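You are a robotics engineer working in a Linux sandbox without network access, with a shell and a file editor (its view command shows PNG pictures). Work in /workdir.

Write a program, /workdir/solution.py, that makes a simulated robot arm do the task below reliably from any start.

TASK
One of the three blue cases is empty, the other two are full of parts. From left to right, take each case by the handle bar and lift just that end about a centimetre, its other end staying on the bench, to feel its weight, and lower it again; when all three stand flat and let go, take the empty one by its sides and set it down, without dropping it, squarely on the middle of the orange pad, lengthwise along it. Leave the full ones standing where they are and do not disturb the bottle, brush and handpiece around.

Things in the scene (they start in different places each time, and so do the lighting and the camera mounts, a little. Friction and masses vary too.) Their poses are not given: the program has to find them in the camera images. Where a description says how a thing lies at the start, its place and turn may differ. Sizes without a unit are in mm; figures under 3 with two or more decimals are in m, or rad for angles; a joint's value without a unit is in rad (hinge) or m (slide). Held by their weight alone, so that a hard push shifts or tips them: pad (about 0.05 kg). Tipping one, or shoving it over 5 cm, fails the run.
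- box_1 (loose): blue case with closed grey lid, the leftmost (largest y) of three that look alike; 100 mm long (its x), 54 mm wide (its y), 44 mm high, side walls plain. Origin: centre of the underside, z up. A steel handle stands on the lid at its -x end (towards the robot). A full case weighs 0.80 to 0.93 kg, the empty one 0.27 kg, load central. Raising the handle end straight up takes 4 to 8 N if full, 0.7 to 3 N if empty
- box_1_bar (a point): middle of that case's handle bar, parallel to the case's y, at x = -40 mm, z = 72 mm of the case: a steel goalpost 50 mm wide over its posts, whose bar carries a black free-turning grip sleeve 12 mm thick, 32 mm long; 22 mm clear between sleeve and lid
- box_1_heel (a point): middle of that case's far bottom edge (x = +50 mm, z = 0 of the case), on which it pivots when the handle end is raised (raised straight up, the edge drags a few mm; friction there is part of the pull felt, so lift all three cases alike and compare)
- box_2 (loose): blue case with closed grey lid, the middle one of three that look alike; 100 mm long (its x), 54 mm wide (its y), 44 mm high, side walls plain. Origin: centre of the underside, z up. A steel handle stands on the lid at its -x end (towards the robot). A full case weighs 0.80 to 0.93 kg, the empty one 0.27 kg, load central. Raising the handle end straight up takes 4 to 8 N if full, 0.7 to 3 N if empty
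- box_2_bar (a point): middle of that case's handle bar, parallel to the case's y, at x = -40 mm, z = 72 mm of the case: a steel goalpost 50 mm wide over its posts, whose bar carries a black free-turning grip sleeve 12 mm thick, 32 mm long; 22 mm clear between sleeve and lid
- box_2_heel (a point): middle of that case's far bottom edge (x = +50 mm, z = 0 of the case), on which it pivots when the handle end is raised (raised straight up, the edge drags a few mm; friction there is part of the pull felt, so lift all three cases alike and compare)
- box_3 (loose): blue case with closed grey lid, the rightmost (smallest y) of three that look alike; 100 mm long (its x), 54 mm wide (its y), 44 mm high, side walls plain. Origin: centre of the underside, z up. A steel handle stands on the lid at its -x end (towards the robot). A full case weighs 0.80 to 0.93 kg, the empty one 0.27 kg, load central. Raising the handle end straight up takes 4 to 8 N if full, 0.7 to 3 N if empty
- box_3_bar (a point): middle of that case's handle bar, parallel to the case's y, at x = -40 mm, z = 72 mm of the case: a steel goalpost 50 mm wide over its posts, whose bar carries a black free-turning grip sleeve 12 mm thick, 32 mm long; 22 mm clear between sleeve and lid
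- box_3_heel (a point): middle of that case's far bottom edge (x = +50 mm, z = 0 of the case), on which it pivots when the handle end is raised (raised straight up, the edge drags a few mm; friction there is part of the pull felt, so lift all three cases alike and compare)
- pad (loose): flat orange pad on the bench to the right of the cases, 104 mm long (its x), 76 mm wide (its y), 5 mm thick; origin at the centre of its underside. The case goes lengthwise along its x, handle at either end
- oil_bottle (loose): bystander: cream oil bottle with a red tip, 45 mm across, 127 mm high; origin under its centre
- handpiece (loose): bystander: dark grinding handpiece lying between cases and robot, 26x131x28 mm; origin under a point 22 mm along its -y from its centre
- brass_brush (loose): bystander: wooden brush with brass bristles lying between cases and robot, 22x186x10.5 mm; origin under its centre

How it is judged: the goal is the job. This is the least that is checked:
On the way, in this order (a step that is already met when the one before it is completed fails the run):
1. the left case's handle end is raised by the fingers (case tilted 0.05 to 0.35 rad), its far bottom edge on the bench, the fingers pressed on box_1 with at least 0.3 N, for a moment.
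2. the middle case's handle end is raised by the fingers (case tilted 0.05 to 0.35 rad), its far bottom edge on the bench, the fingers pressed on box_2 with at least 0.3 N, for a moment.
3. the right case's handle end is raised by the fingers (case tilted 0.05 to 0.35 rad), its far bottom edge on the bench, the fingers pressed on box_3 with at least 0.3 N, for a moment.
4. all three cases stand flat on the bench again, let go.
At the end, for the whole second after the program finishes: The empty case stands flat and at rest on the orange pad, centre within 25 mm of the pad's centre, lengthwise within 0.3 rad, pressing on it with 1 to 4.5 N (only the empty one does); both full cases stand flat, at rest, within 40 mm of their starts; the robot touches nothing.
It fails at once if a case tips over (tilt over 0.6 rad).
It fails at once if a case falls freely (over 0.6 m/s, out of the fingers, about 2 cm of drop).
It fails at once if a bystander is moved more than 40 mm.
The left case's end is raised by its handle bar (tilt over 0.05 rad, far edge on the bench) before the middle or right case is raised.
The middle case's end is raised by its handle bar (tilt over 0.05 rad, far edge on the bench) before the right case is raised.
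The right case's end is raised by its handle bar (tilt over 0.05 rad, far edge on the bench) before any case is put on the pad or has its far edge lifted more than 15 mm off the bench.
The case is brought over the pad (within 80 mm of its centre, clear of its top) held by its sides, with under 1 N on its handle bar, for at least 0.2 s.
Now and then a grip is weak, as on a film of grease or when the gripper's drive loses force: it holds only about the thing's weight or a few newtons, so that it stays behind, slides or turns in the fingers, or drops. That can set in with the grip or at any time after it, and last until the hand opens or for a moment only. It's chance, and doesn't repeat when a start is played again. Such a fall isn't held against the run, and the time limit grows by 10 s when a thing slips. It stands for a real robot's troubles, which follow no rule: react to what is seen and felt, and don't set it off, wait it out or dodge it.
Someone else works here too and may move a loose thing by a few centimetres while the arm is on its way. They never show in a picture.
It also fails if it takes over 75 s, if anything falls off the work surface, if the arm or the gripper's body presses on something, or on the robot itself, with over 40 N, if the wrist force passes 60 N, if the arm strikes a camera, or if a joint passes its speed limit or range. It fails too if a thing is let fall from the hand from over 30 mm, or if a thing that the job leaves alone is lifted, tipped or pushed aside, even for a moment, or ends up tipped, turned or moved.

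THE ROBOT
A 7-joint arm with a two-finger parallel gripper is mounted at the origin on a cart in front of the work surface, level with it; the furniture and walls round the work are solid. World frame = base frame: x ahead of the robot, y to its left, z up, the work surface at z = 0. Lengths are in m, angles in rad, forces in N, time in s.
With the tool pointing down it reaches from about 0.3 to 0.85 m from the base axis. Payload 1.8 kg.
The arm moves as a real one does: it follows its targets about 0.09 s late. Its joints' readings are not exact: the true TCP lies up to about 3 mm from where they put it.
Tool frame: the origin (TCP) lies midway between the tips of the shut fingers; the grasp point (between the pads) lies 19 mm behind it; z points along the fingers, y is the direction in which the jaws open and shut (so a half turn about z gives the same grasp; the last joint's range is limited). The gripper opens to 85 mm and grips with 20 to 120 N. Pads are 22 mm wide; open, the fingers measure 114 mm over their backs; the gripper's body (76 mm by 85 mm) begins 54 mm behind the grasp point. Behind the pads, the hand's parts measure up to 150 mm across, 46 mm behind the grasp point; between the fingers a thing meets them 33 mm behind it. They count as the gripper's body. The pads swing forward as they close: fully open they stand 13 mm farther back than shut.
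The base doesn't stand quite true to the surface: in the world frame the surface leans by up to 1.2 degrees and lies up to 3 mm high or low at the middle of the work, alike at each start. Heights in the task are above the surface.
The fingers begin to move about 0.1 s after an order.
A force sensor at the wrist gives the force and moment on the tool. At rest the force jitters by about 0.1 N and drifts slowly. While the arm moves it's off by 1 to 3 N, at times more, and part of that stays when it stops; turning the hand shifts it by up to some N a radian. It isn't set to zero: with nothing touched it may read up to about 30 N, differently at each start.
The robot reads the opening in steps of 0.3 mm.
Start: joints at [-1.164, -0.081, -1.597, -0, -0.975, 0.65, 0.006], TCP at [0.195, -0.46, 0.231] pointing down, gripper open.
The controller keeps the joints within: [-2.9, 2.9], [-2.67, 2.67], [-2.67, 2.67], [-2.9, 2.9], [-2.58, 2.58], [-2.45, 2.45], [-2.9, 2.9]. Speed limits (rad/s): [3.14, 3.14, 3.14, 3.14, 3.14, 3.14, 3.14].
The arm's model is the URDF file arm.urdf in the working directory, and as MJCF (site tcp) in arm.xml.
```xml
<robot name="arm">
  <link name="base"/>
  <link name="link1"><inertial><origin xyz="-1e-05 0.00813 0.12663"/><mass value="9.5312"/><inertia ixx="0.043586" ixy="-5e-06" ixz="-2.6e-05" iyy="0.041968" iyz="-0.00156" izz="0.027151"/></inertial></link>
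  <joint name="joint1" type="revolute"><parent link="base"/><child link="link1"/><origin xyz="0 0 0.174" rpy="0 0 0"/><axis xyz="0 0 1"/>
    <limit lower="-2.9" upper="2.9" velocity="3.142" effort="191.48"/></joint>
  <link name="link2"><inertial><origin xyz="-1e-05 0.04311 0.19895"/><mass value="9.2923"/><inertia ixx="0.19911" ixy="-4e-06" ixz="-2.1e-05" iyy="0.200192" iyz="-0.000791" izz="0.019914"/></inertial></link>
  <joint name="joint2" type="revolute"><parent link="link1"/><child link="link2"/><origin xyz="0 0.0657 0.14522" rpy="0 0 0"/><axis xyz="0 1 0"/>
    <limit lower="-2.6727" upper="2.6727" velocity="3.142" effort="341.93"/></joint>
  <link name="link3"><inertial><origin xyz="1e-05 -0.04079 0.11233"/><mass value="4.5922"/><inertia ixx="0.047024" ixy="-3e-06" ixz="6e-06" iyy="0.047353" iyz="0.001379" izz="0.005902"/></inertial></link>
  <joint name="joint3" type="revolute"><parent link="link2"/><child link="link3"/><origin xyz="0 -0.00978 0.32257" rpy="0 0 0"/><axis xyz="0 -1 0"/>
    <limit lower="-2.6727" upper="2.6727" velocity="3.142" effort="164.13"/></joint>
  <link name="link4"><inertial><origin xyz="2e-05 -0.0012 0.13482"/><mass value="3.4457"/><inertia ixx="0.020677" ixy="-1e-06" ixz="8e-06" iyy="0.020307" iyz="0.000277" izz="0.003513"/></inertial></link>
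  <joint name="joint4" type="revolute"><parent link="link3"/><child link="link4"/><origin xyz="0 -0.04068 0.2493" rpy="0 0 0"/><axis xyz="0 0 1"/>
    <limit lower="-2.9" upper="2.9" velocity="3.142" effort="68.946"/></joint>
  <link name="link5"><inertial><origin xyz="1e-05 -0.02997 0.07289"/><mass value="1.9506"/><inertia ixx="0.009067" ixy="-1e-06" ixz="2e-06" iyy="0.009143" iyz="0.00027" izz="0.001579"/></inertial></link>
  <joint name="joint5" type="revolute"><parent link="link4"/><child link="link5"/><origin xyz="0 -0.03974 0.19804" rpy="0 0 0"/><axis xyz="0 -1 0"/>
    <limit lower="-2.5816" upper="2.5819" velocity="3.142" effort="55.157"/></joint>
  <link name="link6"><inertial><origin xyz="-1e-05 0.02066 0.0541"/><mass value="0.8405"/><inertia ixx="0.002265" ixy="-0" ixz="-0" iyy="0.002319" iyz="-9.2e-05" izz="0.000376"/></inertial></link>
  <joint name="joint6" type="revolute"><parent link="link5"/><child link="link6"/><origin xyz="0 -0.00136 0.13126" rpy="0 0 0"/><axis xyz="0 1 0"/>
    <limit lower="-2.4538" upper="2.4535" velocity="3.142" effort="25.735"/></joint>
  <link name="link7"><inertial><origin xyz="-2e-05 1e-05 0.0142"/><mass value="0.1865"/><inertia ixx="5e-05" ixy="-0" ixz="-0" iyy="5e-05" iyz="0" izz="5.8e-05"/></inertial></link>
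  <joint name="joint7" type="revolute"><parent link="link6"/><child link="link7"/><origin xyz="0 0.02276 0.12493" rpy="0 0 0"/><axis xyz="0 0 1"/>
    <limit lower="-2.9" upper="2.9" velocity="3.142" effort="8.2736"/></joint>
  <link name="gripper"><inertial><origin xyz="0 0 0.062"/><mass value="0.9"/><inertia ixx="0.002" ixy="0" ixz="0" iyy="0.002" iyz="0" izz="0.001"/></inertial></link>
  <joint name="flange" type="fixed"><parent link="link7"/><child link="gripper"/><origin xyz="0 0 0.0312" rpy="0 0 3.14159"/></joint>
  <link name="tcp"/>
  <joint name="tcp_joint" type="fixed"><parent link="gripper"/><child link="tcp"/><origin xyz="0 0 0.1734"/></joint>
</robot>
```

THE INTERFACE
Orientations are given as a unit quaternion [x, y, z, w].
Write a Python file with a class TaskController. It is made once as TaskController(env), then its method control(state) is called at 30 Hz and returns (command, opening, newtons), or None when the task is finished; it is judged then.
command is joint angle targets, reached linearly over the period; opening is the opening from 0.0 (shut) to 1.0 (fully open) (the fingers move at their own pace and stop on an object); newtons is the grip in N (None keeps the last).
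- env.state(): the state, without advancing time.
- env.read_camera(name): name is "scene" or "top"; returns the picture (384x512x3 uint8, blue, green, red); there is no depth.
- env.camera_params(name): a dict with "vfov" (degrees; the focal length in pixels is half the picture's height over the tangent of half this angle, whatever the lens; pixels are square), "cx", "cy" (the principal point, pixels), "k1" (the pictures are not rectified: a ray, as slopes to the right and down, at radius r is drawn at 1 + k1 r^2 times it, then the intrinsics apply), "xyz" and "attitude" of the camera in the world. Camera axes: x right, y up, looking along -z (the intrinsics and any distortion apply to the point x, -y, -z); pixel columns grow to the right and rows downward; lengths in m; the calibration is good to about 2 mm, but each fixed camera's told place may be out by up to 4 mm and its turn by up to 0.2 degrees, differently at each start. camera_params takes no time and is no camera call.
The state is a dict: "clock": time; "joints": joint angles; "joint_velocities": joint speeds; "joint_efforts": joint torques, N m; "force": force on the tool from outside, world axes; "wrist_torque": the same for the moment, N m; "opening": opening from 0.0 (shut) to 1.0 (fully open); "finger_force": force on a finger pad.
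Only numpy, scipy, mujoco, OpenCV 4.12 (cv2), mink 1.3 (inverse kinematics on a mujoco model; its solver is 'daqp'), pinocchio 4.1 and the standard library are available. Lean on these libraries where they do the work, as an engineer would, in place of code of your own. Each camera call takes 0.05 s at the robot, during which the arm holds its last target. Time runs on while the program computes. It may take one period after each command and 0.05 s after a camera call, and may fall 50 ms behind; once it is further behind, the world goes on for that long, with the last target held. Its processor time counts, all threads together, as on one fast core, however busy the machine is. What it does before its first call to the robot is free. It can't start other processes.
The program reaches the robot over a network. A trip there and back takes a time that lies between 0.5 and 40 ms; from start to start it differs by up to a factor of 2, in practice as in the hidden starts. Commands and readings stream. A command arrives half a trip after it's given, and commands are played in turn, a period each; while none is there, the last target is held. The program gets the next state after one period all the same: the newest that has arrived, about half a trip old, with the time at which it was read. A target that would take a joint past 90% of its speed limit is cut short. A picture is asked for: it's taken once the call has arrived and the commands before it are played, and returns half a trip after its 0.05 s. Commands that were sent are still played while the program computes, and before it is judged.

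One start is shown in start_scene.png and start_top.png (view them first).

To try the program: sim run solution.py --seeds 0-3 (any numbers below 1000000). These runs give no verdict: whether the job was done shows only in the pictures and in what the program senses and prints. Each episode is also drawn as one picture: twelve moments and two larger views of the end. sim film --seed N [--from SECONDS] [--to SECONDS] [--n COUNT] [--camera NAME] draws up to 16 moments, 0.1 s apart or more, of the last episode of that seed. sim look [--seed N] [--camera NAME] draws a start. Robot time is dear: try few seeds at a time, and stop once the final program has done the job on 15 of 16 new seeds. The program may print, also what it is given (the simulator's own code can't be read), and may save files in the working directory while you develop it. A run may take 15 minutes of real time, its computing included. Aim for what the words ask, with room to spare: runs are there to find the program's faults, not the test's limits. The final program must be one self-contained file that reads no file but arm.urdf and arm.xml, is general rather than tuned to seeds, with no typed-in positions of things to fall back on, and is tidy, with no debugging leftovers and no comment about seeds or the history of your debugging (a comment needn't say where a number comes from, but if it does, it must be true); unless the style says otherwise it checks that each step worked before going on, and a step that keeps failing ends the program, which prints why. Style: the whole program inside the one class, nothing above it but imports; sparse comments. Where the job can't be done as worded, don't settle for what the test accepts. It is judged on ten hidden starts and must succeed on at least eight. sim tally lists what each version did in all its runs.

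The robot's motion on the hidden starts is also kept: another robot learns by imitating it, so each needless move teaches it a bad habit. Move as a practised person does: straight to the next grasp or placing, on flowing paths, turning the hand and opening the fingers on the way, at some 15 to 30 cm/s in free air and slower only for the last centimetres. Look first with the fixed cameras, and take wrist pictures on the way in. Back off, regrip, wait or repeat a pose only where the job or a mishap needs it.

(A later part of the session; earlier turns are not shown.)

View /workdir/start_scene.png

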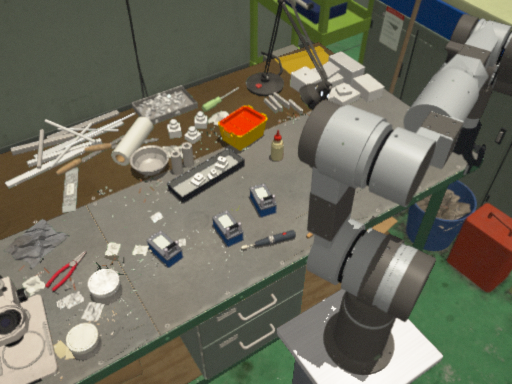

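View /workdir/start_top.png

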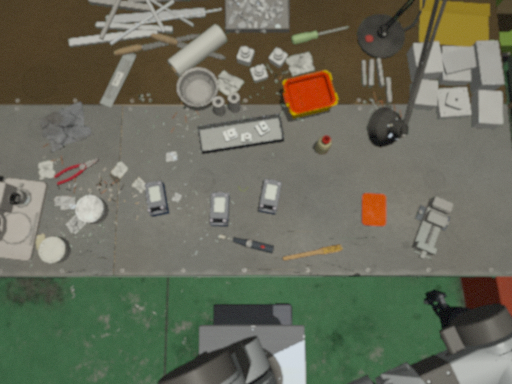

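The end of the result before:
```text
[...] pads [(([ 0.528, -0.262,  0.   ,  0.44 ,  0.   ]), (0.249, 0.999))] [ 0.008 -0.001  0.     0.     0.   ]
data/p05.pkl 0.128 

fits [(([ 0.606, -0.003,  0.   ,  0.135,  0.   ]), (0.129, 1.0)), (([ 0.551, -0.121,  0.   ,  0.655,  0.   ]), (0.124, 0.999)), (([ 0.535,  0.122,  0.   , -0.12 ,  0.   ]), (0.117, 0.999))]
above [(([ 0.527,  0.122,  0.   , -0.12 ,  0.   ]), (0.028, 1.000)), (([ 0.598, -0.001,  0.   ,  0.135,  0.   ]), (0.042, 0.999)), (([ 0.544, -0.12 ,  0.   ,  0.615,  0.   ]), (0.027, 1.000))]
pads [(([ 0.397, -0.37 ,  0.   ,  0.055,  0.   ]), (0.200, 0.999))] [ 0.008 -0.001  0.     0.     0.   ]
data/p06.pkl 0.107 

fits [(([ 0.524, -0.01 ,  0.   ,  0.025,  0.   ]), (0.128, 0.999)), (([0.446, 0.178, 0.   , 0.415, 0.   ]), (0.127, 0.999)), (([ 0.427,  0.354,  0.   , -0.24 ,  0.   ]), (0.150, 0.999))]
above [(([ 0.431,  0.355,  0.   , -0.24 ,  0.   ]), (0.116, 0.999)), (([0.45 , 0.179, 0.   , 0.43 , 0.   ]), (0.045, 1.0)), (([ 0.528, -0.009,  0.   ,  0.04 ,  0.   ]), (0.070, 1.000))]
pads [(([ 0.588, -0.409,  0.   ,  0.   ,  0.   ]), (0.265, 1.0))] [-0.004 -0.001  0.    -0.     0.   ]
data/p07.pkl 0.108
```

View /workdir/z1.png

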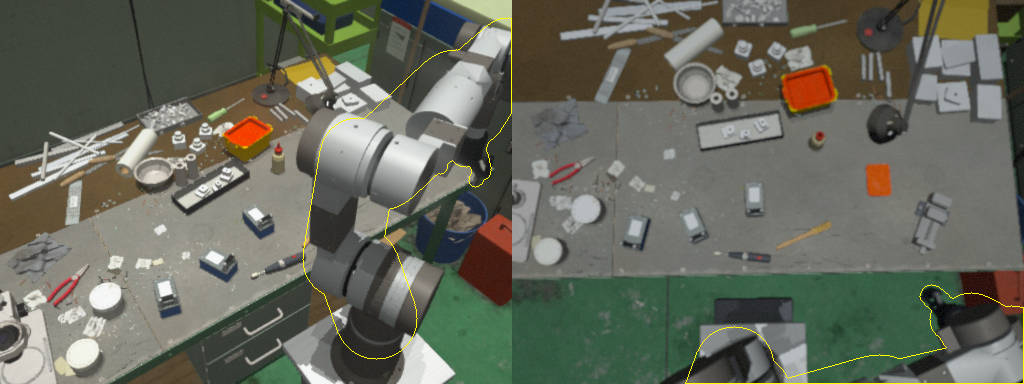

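```bash
cd /workdir; cat > go.sh <<'E'
cat solution.py devtail.py > dev.py; sim run dev.py --seeds $1 | sed 's/array//g; s/\([0-9]\.[0-9][0-9][0-9][0-9]\)[0-9]*/\1/g'
E
cat > rv.py <<'E'
import sys,pickle,numpy as np,cv2
from plot import plot
from off import *
L,P=pickle.load(open('data/r%03d.pkl'%int(sys.argv[1]),'rb'))
V=np.linalg.norm(np.gradient(L[:,5:8],axis=0),axis=1)/np.maximum(np.gradient(L[:,0]),1e-3)
plot(L[:,0],[('z',np.minimum(L[:,[3,7]],.14)),('F',np.clip(L[:,9:12]-np.median(L[:,9:12],0),-12,12)),('speed',V),('open',L[:,12]*85),('ff',L[:,13])],'z1.png')
tiles=[]
for p in P[2:]:
    v=p['view'];im=overlay(v);o=np.clip(T.project(v,np.r_[p['pose'][:2],.04]).astype(int)-45,0,[420,290])
    t=cv2.resize(im[o[1]:o[1]+90,o[0]:o[0]+90],None,fx=4,fy=4,interpolation=cv2.INTER_CUBIC);cv2.putText(t,'%s %.1f'%(v['name'],p['state']['clock']),(3,15),0,.5,(255,255,255));tiles.append(t)
tiles+=[tiles[0]*0]*(-len(tiles)%5)
cv2.imwrite('z2.png',np.vstack([np.hstack(tiles[i:i+5]) for i in range(0,len(tiles),5)]))
E
bash go.sh 1; python rv.py 0
```

View /workdir/z1.png

View /workdir/z2.png

```text
seed 1: ran (29.02 s, 0.09 s of it while the program computed)
  peaks (forces smoothed over 0.04 s; joint_speed as a share of its limit): {'wrist_N': 7.61, 'joint_speed': 0.31}
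  printed:
    0.12 fits [(([ 0.5978, -0.0615,  0.    ,  0.225 ,  0.    ]), (0.2015, 0.9999)), (([0.5367, 0.1296, 0.    , 0.145 , 0.    ]), (0.2029, 0.9999)), (([0.5791, 0.3313, 0.    , 0.625 , 0.    ]), (0.1706, 1.0000))]
    0.12 above [(([0.5731, 0.3348, 0.    , 0.61  , 0.    ]), (0.0640, 1.0000)), (([0.5297, 0.1331, 0.    , 0.145 , 0.    ]), (0.0493, 1.0)), (([ 0.5903, -0.058 ,  0.    ,  0.24  ,  0.    ]), (0.0482, 1.0))]
    0.12 pads [(([ 0.5188, -0.372 ,  0.    ,  0.255 ,  0.    ]), (0.2689, 0.9999))] [ 0.007  -0.0035  0.      0.      0.    ]
    3.62 hover 0 [-0.0005  0.      0.      0.      0.    ] (0.1830, 0.9103)
    5.18 grip 0.0102 38.9272
    7.35 heft 0 [-0.7462  0.1498 -1.5697] -1.5149
    8.64 hover 1 [0. 0. 0. 0. 0.] (0.2144, 0.8684)
    10.21 grip 0.0102 39.1982
    12.38 heft 1 [ 0.2454 -0.2617 -5.6076] -3.9939
    13.70 hover 2 [0.     0.0005 0.     0.     0.    ] (0.2019, 0.9328)
    15.27 grip 0.0105 39.2567
    17.43 heft 2 [-0.0878 -0.7365 -5.1795] -3.9895
    Pulls in N: [1.5 4.  4. ] so case 1 is the empty one.
    19.46 hover 0 [-0.001   0.0005  0.      0.      0.    ] (0.1692, 0.8931)
    20.89 grip 0.0530 44.7893
    25.84 placed [ 0.5188 -0.372   0.0206 -1.3158]
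    /workdir/data/r000.pkl
seed 1 drawn, picture: /workdir/pics/film_10_1.png
1 run
```

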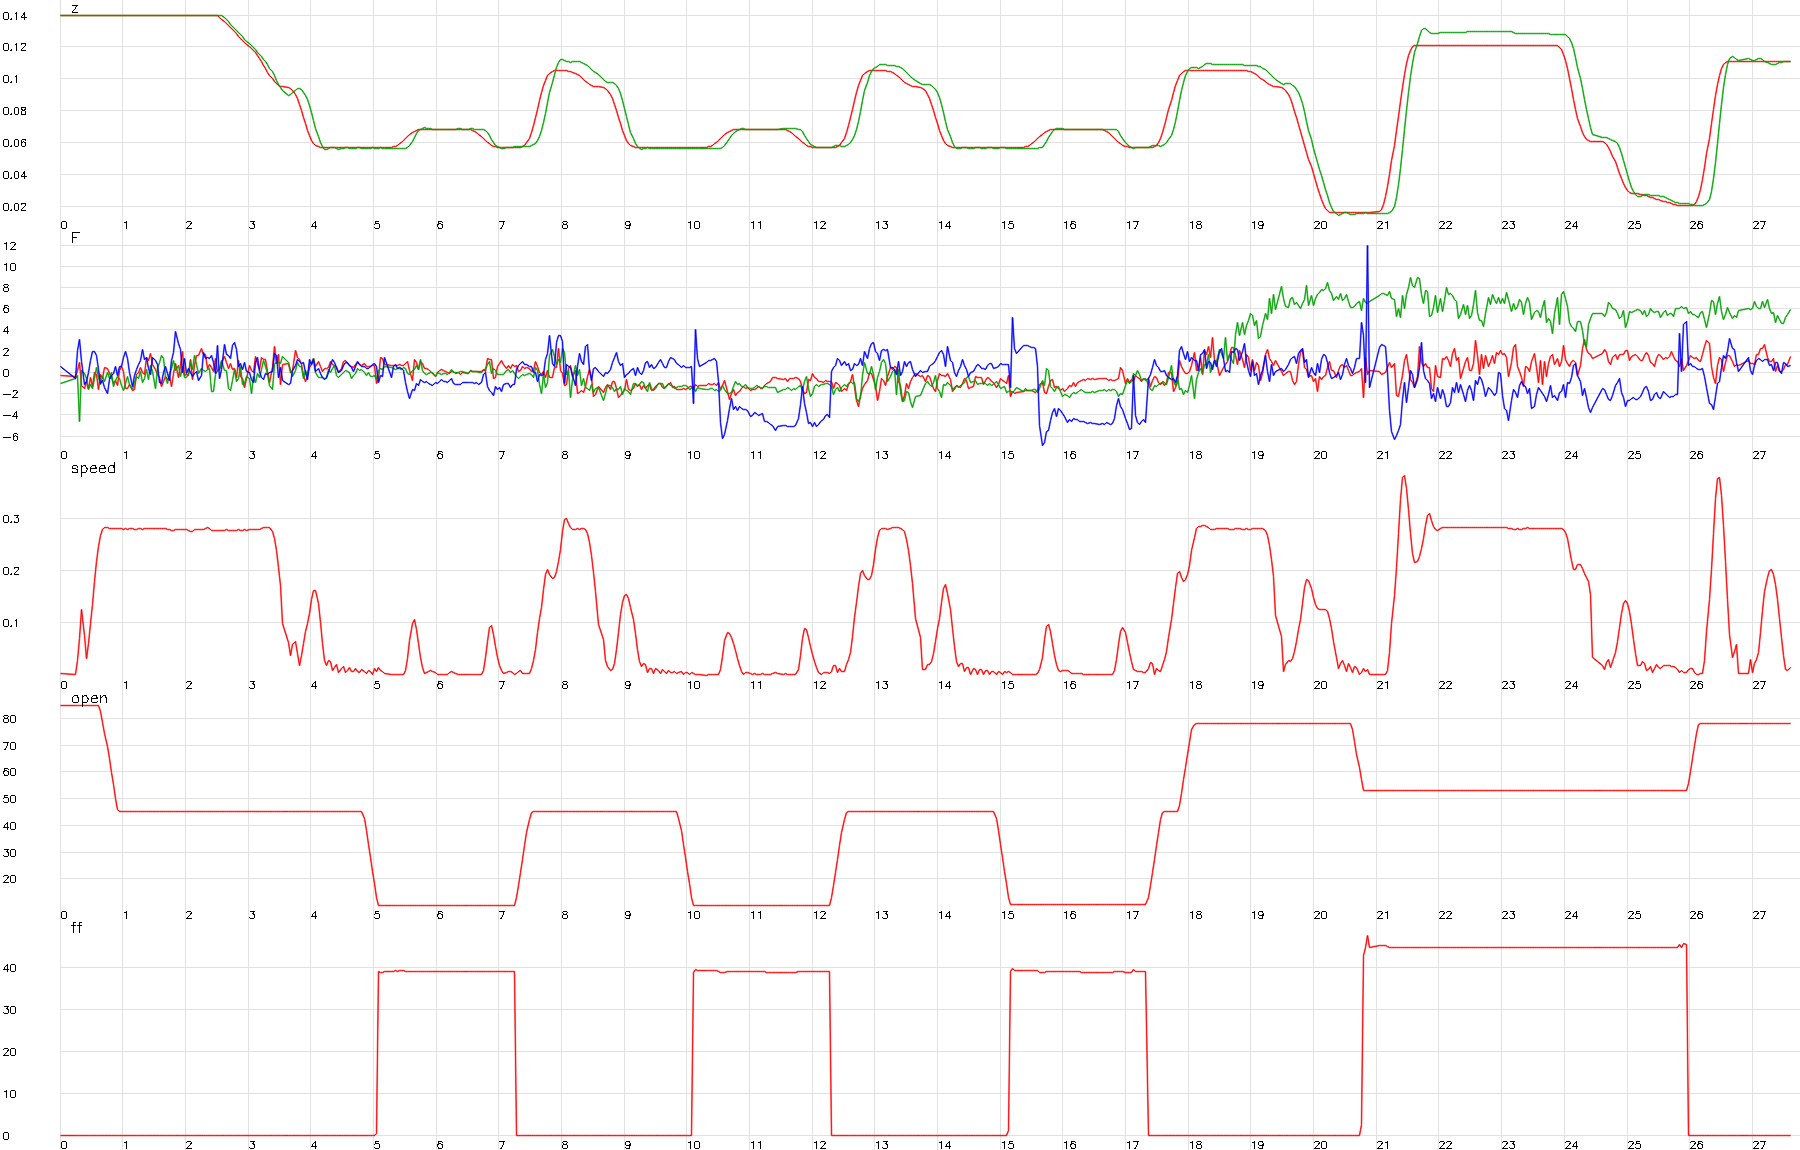

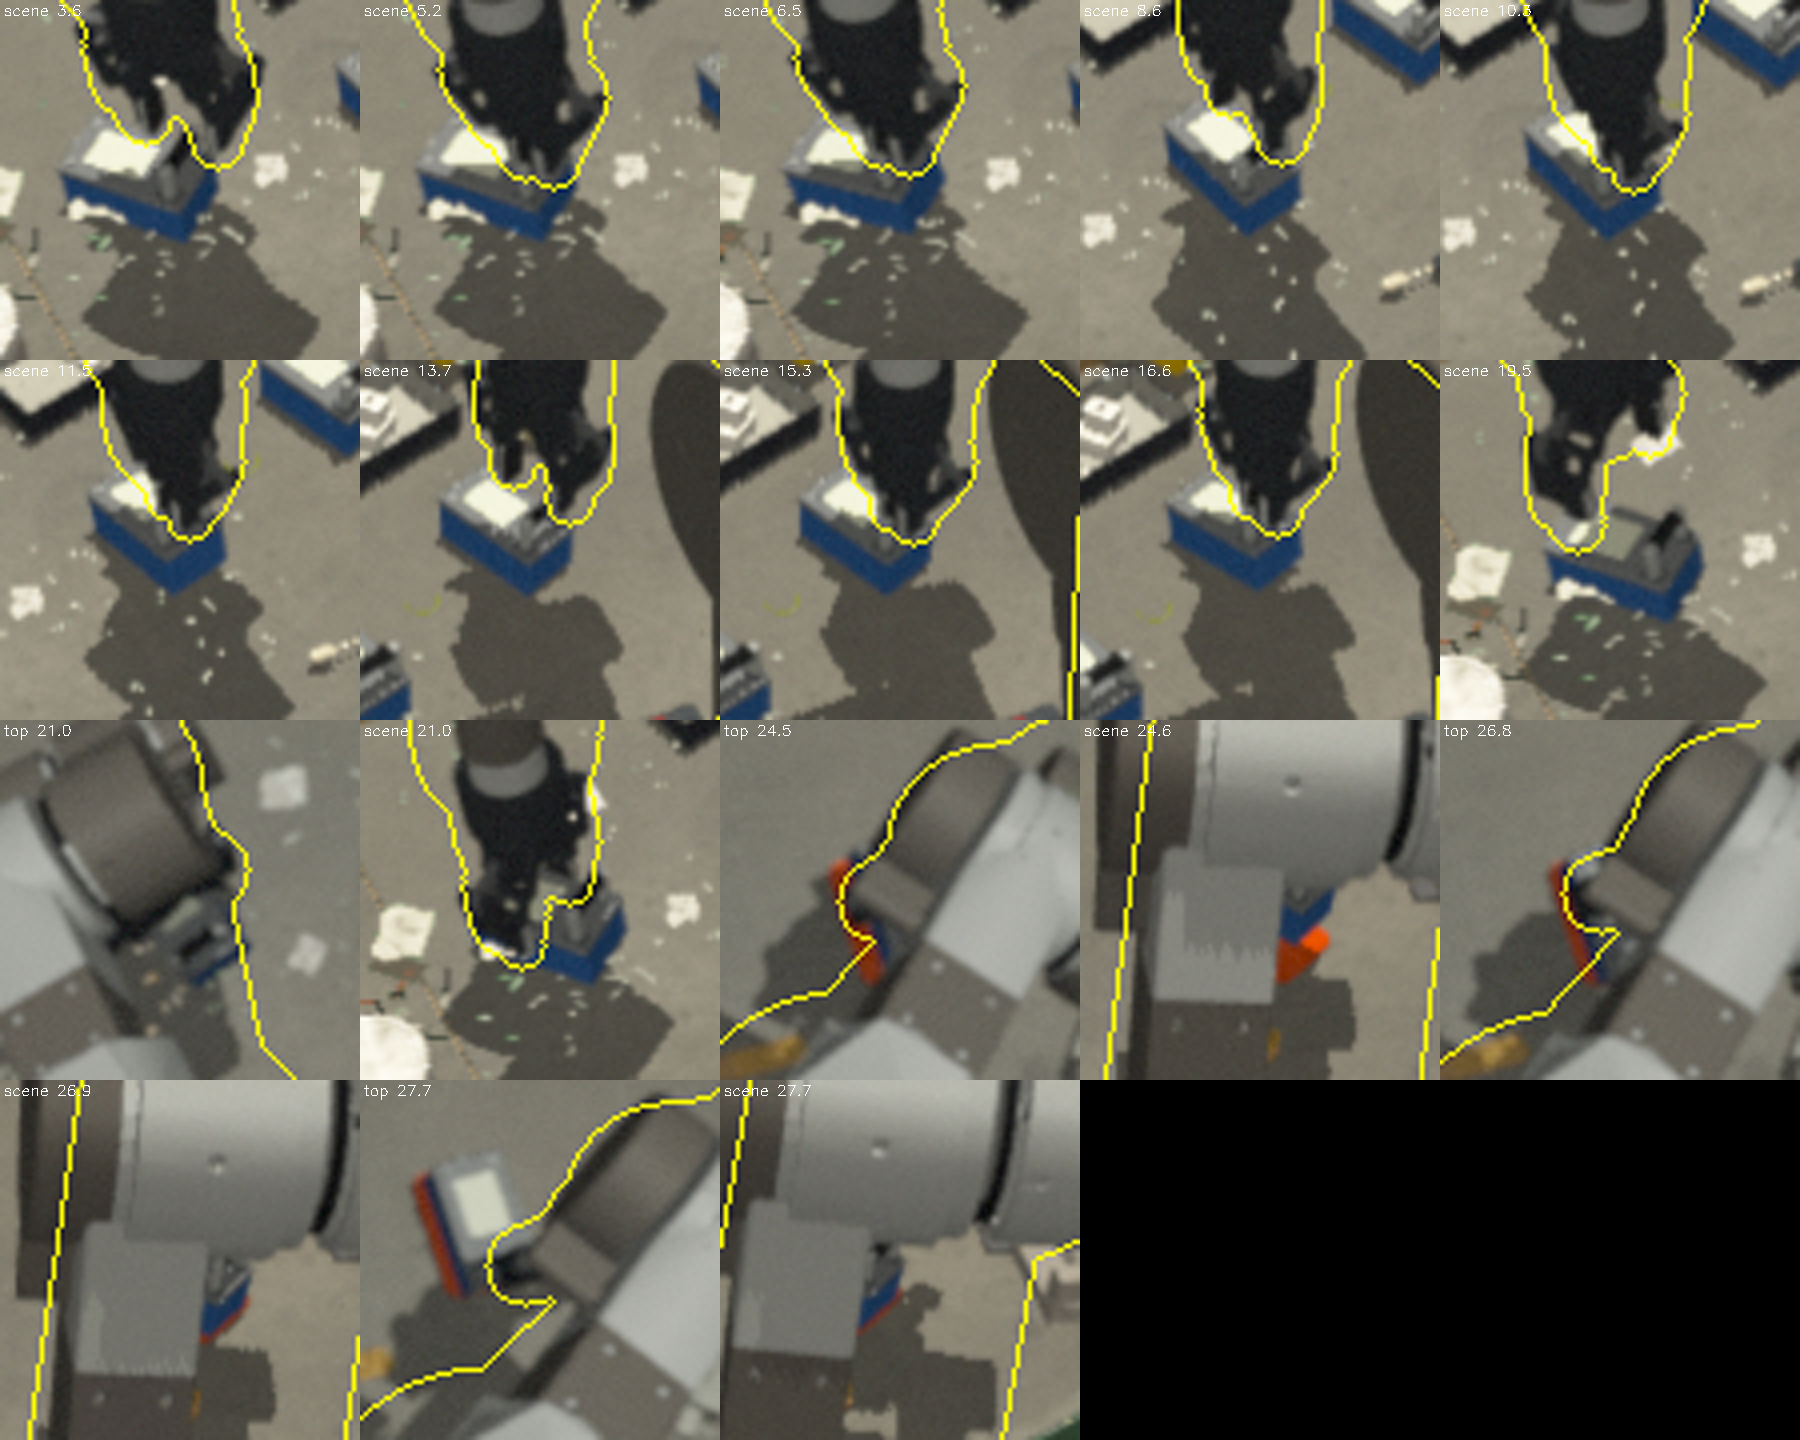

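```bash
cd /workdir; cat > tilt.py <<'E'
from off import *
import sys
L,P=pickle.load(open('data/r000.pkl','rb'))
t=make('data/p01.pkl'); t.bias=P[3]['bias']
for i,k in enumerate((3,6,9)):
    c=P[k]['cases'][i]; flat,q=t.locate(P[k]['view'],t.case_faces,c,.012,.12); print('shift',flat-c,q)
    flat=flat-t.bias['scene']
    for v,dx in((P[k]['view'],0),(P[k+1]['view'],1)):
        S=t.slopes(v,flat[:3],.02); want=t.place_points(flat+[0,0,0,0,.135*dx],t.BAR); r=[];r2=[]
        for a in np.arange(-.04,.21,.02):
            p=flat+[0,0,0,0,a]; p[:2]+=(want-t.place_points(p,t.BAR))[:2]
            r.append(t.match(v,S,t.case_faces,p,np.zeros((1,2)))[0][0])
            q=t.locate(v,t.case_faces,p+t.bias['scene'],.008,.12)[1]; r2.append(q[0]*q[1]*100)
        print(np.round(r,1),np.round(r2,1))
v=[p['view'] for p in P]
cv2.imwrite('z1.png',cv2.resize(np.vstack([np.hstack([overlay(v[k]) for k in ks]) for ks in((9,12),(14,15))]),None,fx=1.6,fy=1.6))
E
python tilt.py
```

View /workdir/z1.png

```text
shift [ 0.004  0.001  0.    -0.015  0.   ] (0.19268271, 0.6974167)
[26.1 27.1 27.  26.1 24.3 22.3 20.1 18.  16.2 14.7 13.5 12.2 10.9] [13.6 13.6 13.4 13.3 13.1 12.9 12.6 12.3 12.  11.8 11.6 11.4 11.3]
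[13.7 15.2 17.2 19.3 21.7 23.9 25.7 27.3 28.3 28.5 28.  26.7 25.1] [13.4 13.6 13.9 14.  14.3 14.3 14.4 14.4 14.4 14.4 14.2 14.  13.9]
shift [ 0.    -0.001  0.     0.     0.   ] (0.2179966, 0.6842148)
[28.  28.5 28.4 27.7 26.6 25.1 23.4 21.7 20.  18.2 16.8 15.5 14.1] [15.  15.  14.9 14.7 14.6 14.4 14.2 14.  13.8 13.5 13.3 13.1 12.8]
[16.7 18.4 20.4 22.2 24.  25.5 26.9 28.  28.6 28.7 28.4 27.6 26.4] [13.6 14.  14.4 14.8 15.  15.3 15.5 15.6 15.7 15.8 15.8 15.7 15.6]
shift [0.001 0.    0.    0.    0.   ] (0.22421156, 0.7236022)
[28.  28.8 28.9 28.2 27.1 25.6 23.5 21.4 19.3 17.2 15.6 14.2 12.8] [16.4 16.3 16.3 16.1 15.9 15.4 15.  14.7 14.6 14.2 13.9 13.5 13.2]
[14.8 16.4 18.1 20.1 22.5 24.7 26.1 27.4 28.3 28.8 28.8 27.9 26.3] [14.9 15.2 15.4 15.8 16.  16.2 16.3 16.4 16.4 16.4 16.4 16.3 15.9]
```

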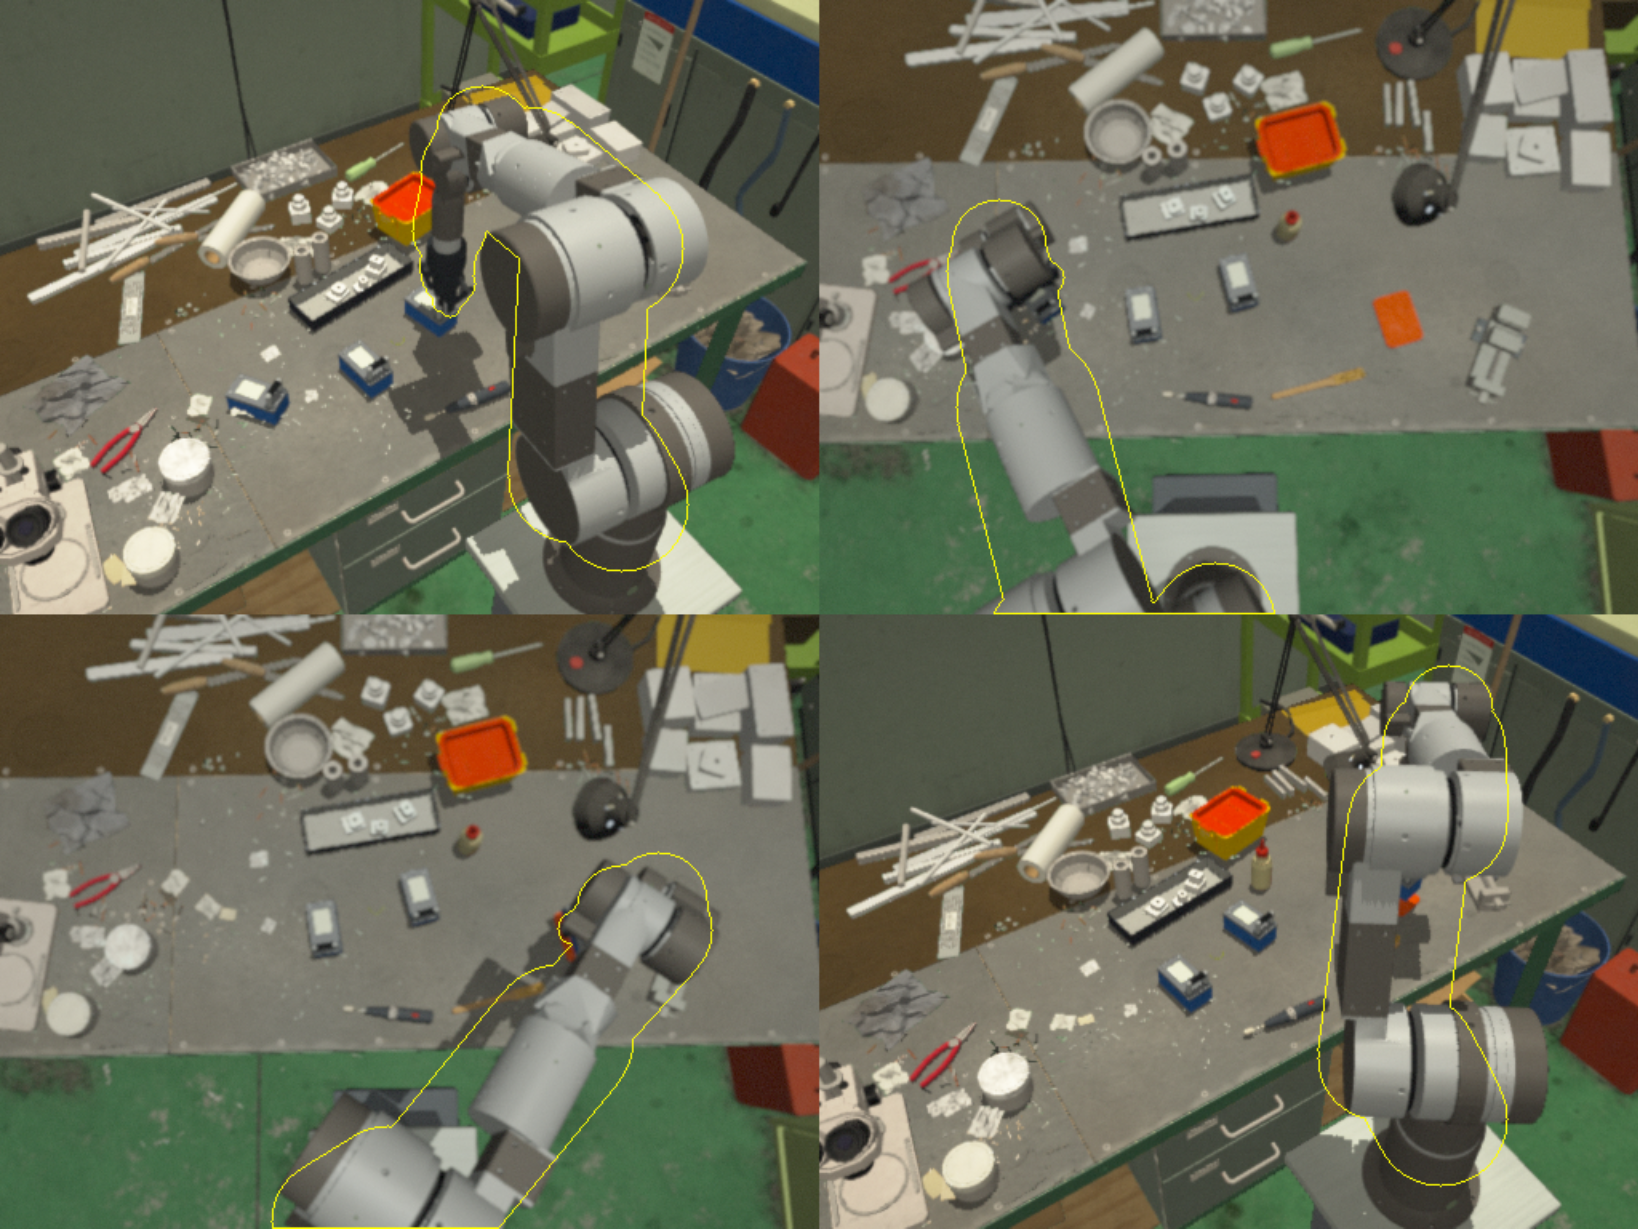

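```bash
cd /workdir; cat > armfit.py <<'E'
from off import *
L,P=pickle.load(open('data/r000.pkl','rb'))
t=make('data/p01.pkl')
parts=[('link2',(0,-.19,0),(0,.09,0),.088),('link2',(0,.055,0),(0,.055,.32),.055),('link3',(0,-.115,0),(0,.105,0),.075),
('link3',(0,-.04,0),(0,-.04,.4),.065),('link5',(0,-.06,0),(0,.105,0),.056),('link5',(0,-.03,0),(0,-.03,.13),.04),('link6',(0,-.075,0),(0,.055,0),.045),('link7',(0,0,-.12),(0,0,.13),.042)]
ims=[]
for k in (0,9,12,14,15,18):
    v=P[k]['view'];t.hand_pose(P[k]['state']['joints']);im=cv2.resize(v['image'],None,fx=1.5,fy=1.5)
    for n,a,b,r in parts:
        B=t.data.body(n);a,b=np.array(a),np.array(b);ang=np.linspace(0,6.28,16)
        ring=r*np.c_[np.cos(ang),np.sin(ang),0*ang]
        if a[2]==b[2]: ring=ring[:,[0,2,1]]
        u=t.project(v,np.vstack([a+ring,b+ring])@B.xmat.reshape(3,3).T+B.xpos)
        cv2.polylines(im,[cv2.convexHull((u*1.5).astype(np.int32))],True,(0,255,255))
    ims.append(im[:,130:])
cv2.imwrite('z1.png',np.vstack([np.hstack(ims[:3]),np.hstack(ims[3:])]))
print(L[::60,17:24])
E
python armfit.py
```

View /workdir/z1.png

```text
[[-1.164 -0.076 -1.609  0.001 -0.977  0.65   0.006]
 [-0.052 -0.375 -1.987  0.001 -1.066  0.47   0.996]
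 [ 0.524  0.395 -1.448  0.    -0.737  0.564  1.478]
 [ 0.526  0.408 -1.406 -0.    -0.736  0.59   1.479]
 [ 0.323  0.084 -1.688 -0.    -0.847  0.514  1.646]
 [ 0.256  0.084 -1.795  0.    -0.825  0.439  1.682]
 [ 0.256  0.077 -1.794 -0.    -0.827  0.44   1.682]
 [-0.117  0.219 -1.651 -0.    -0.785  0.487  1.221]
 [-0.11   0.23  -1.614 -0.    -0.788  0.509  1.228]
 [ 0.285  0.247 -1.512 -0.    -0.802  0.577  0.499]
 [ 0.53   0.556 -1.329 -0.    -0.675  0.58  -0.073]
 [-0.07   0.113 -1.615  0.001 -0.846  0.554 -0.49 ]
 [-0.617  0.461 -1.422  0.001 -0.709  0.555 -0.872]
 [-0.644  0.373 -1.366 -0.    -0.763  0.643 -0.902]]
```

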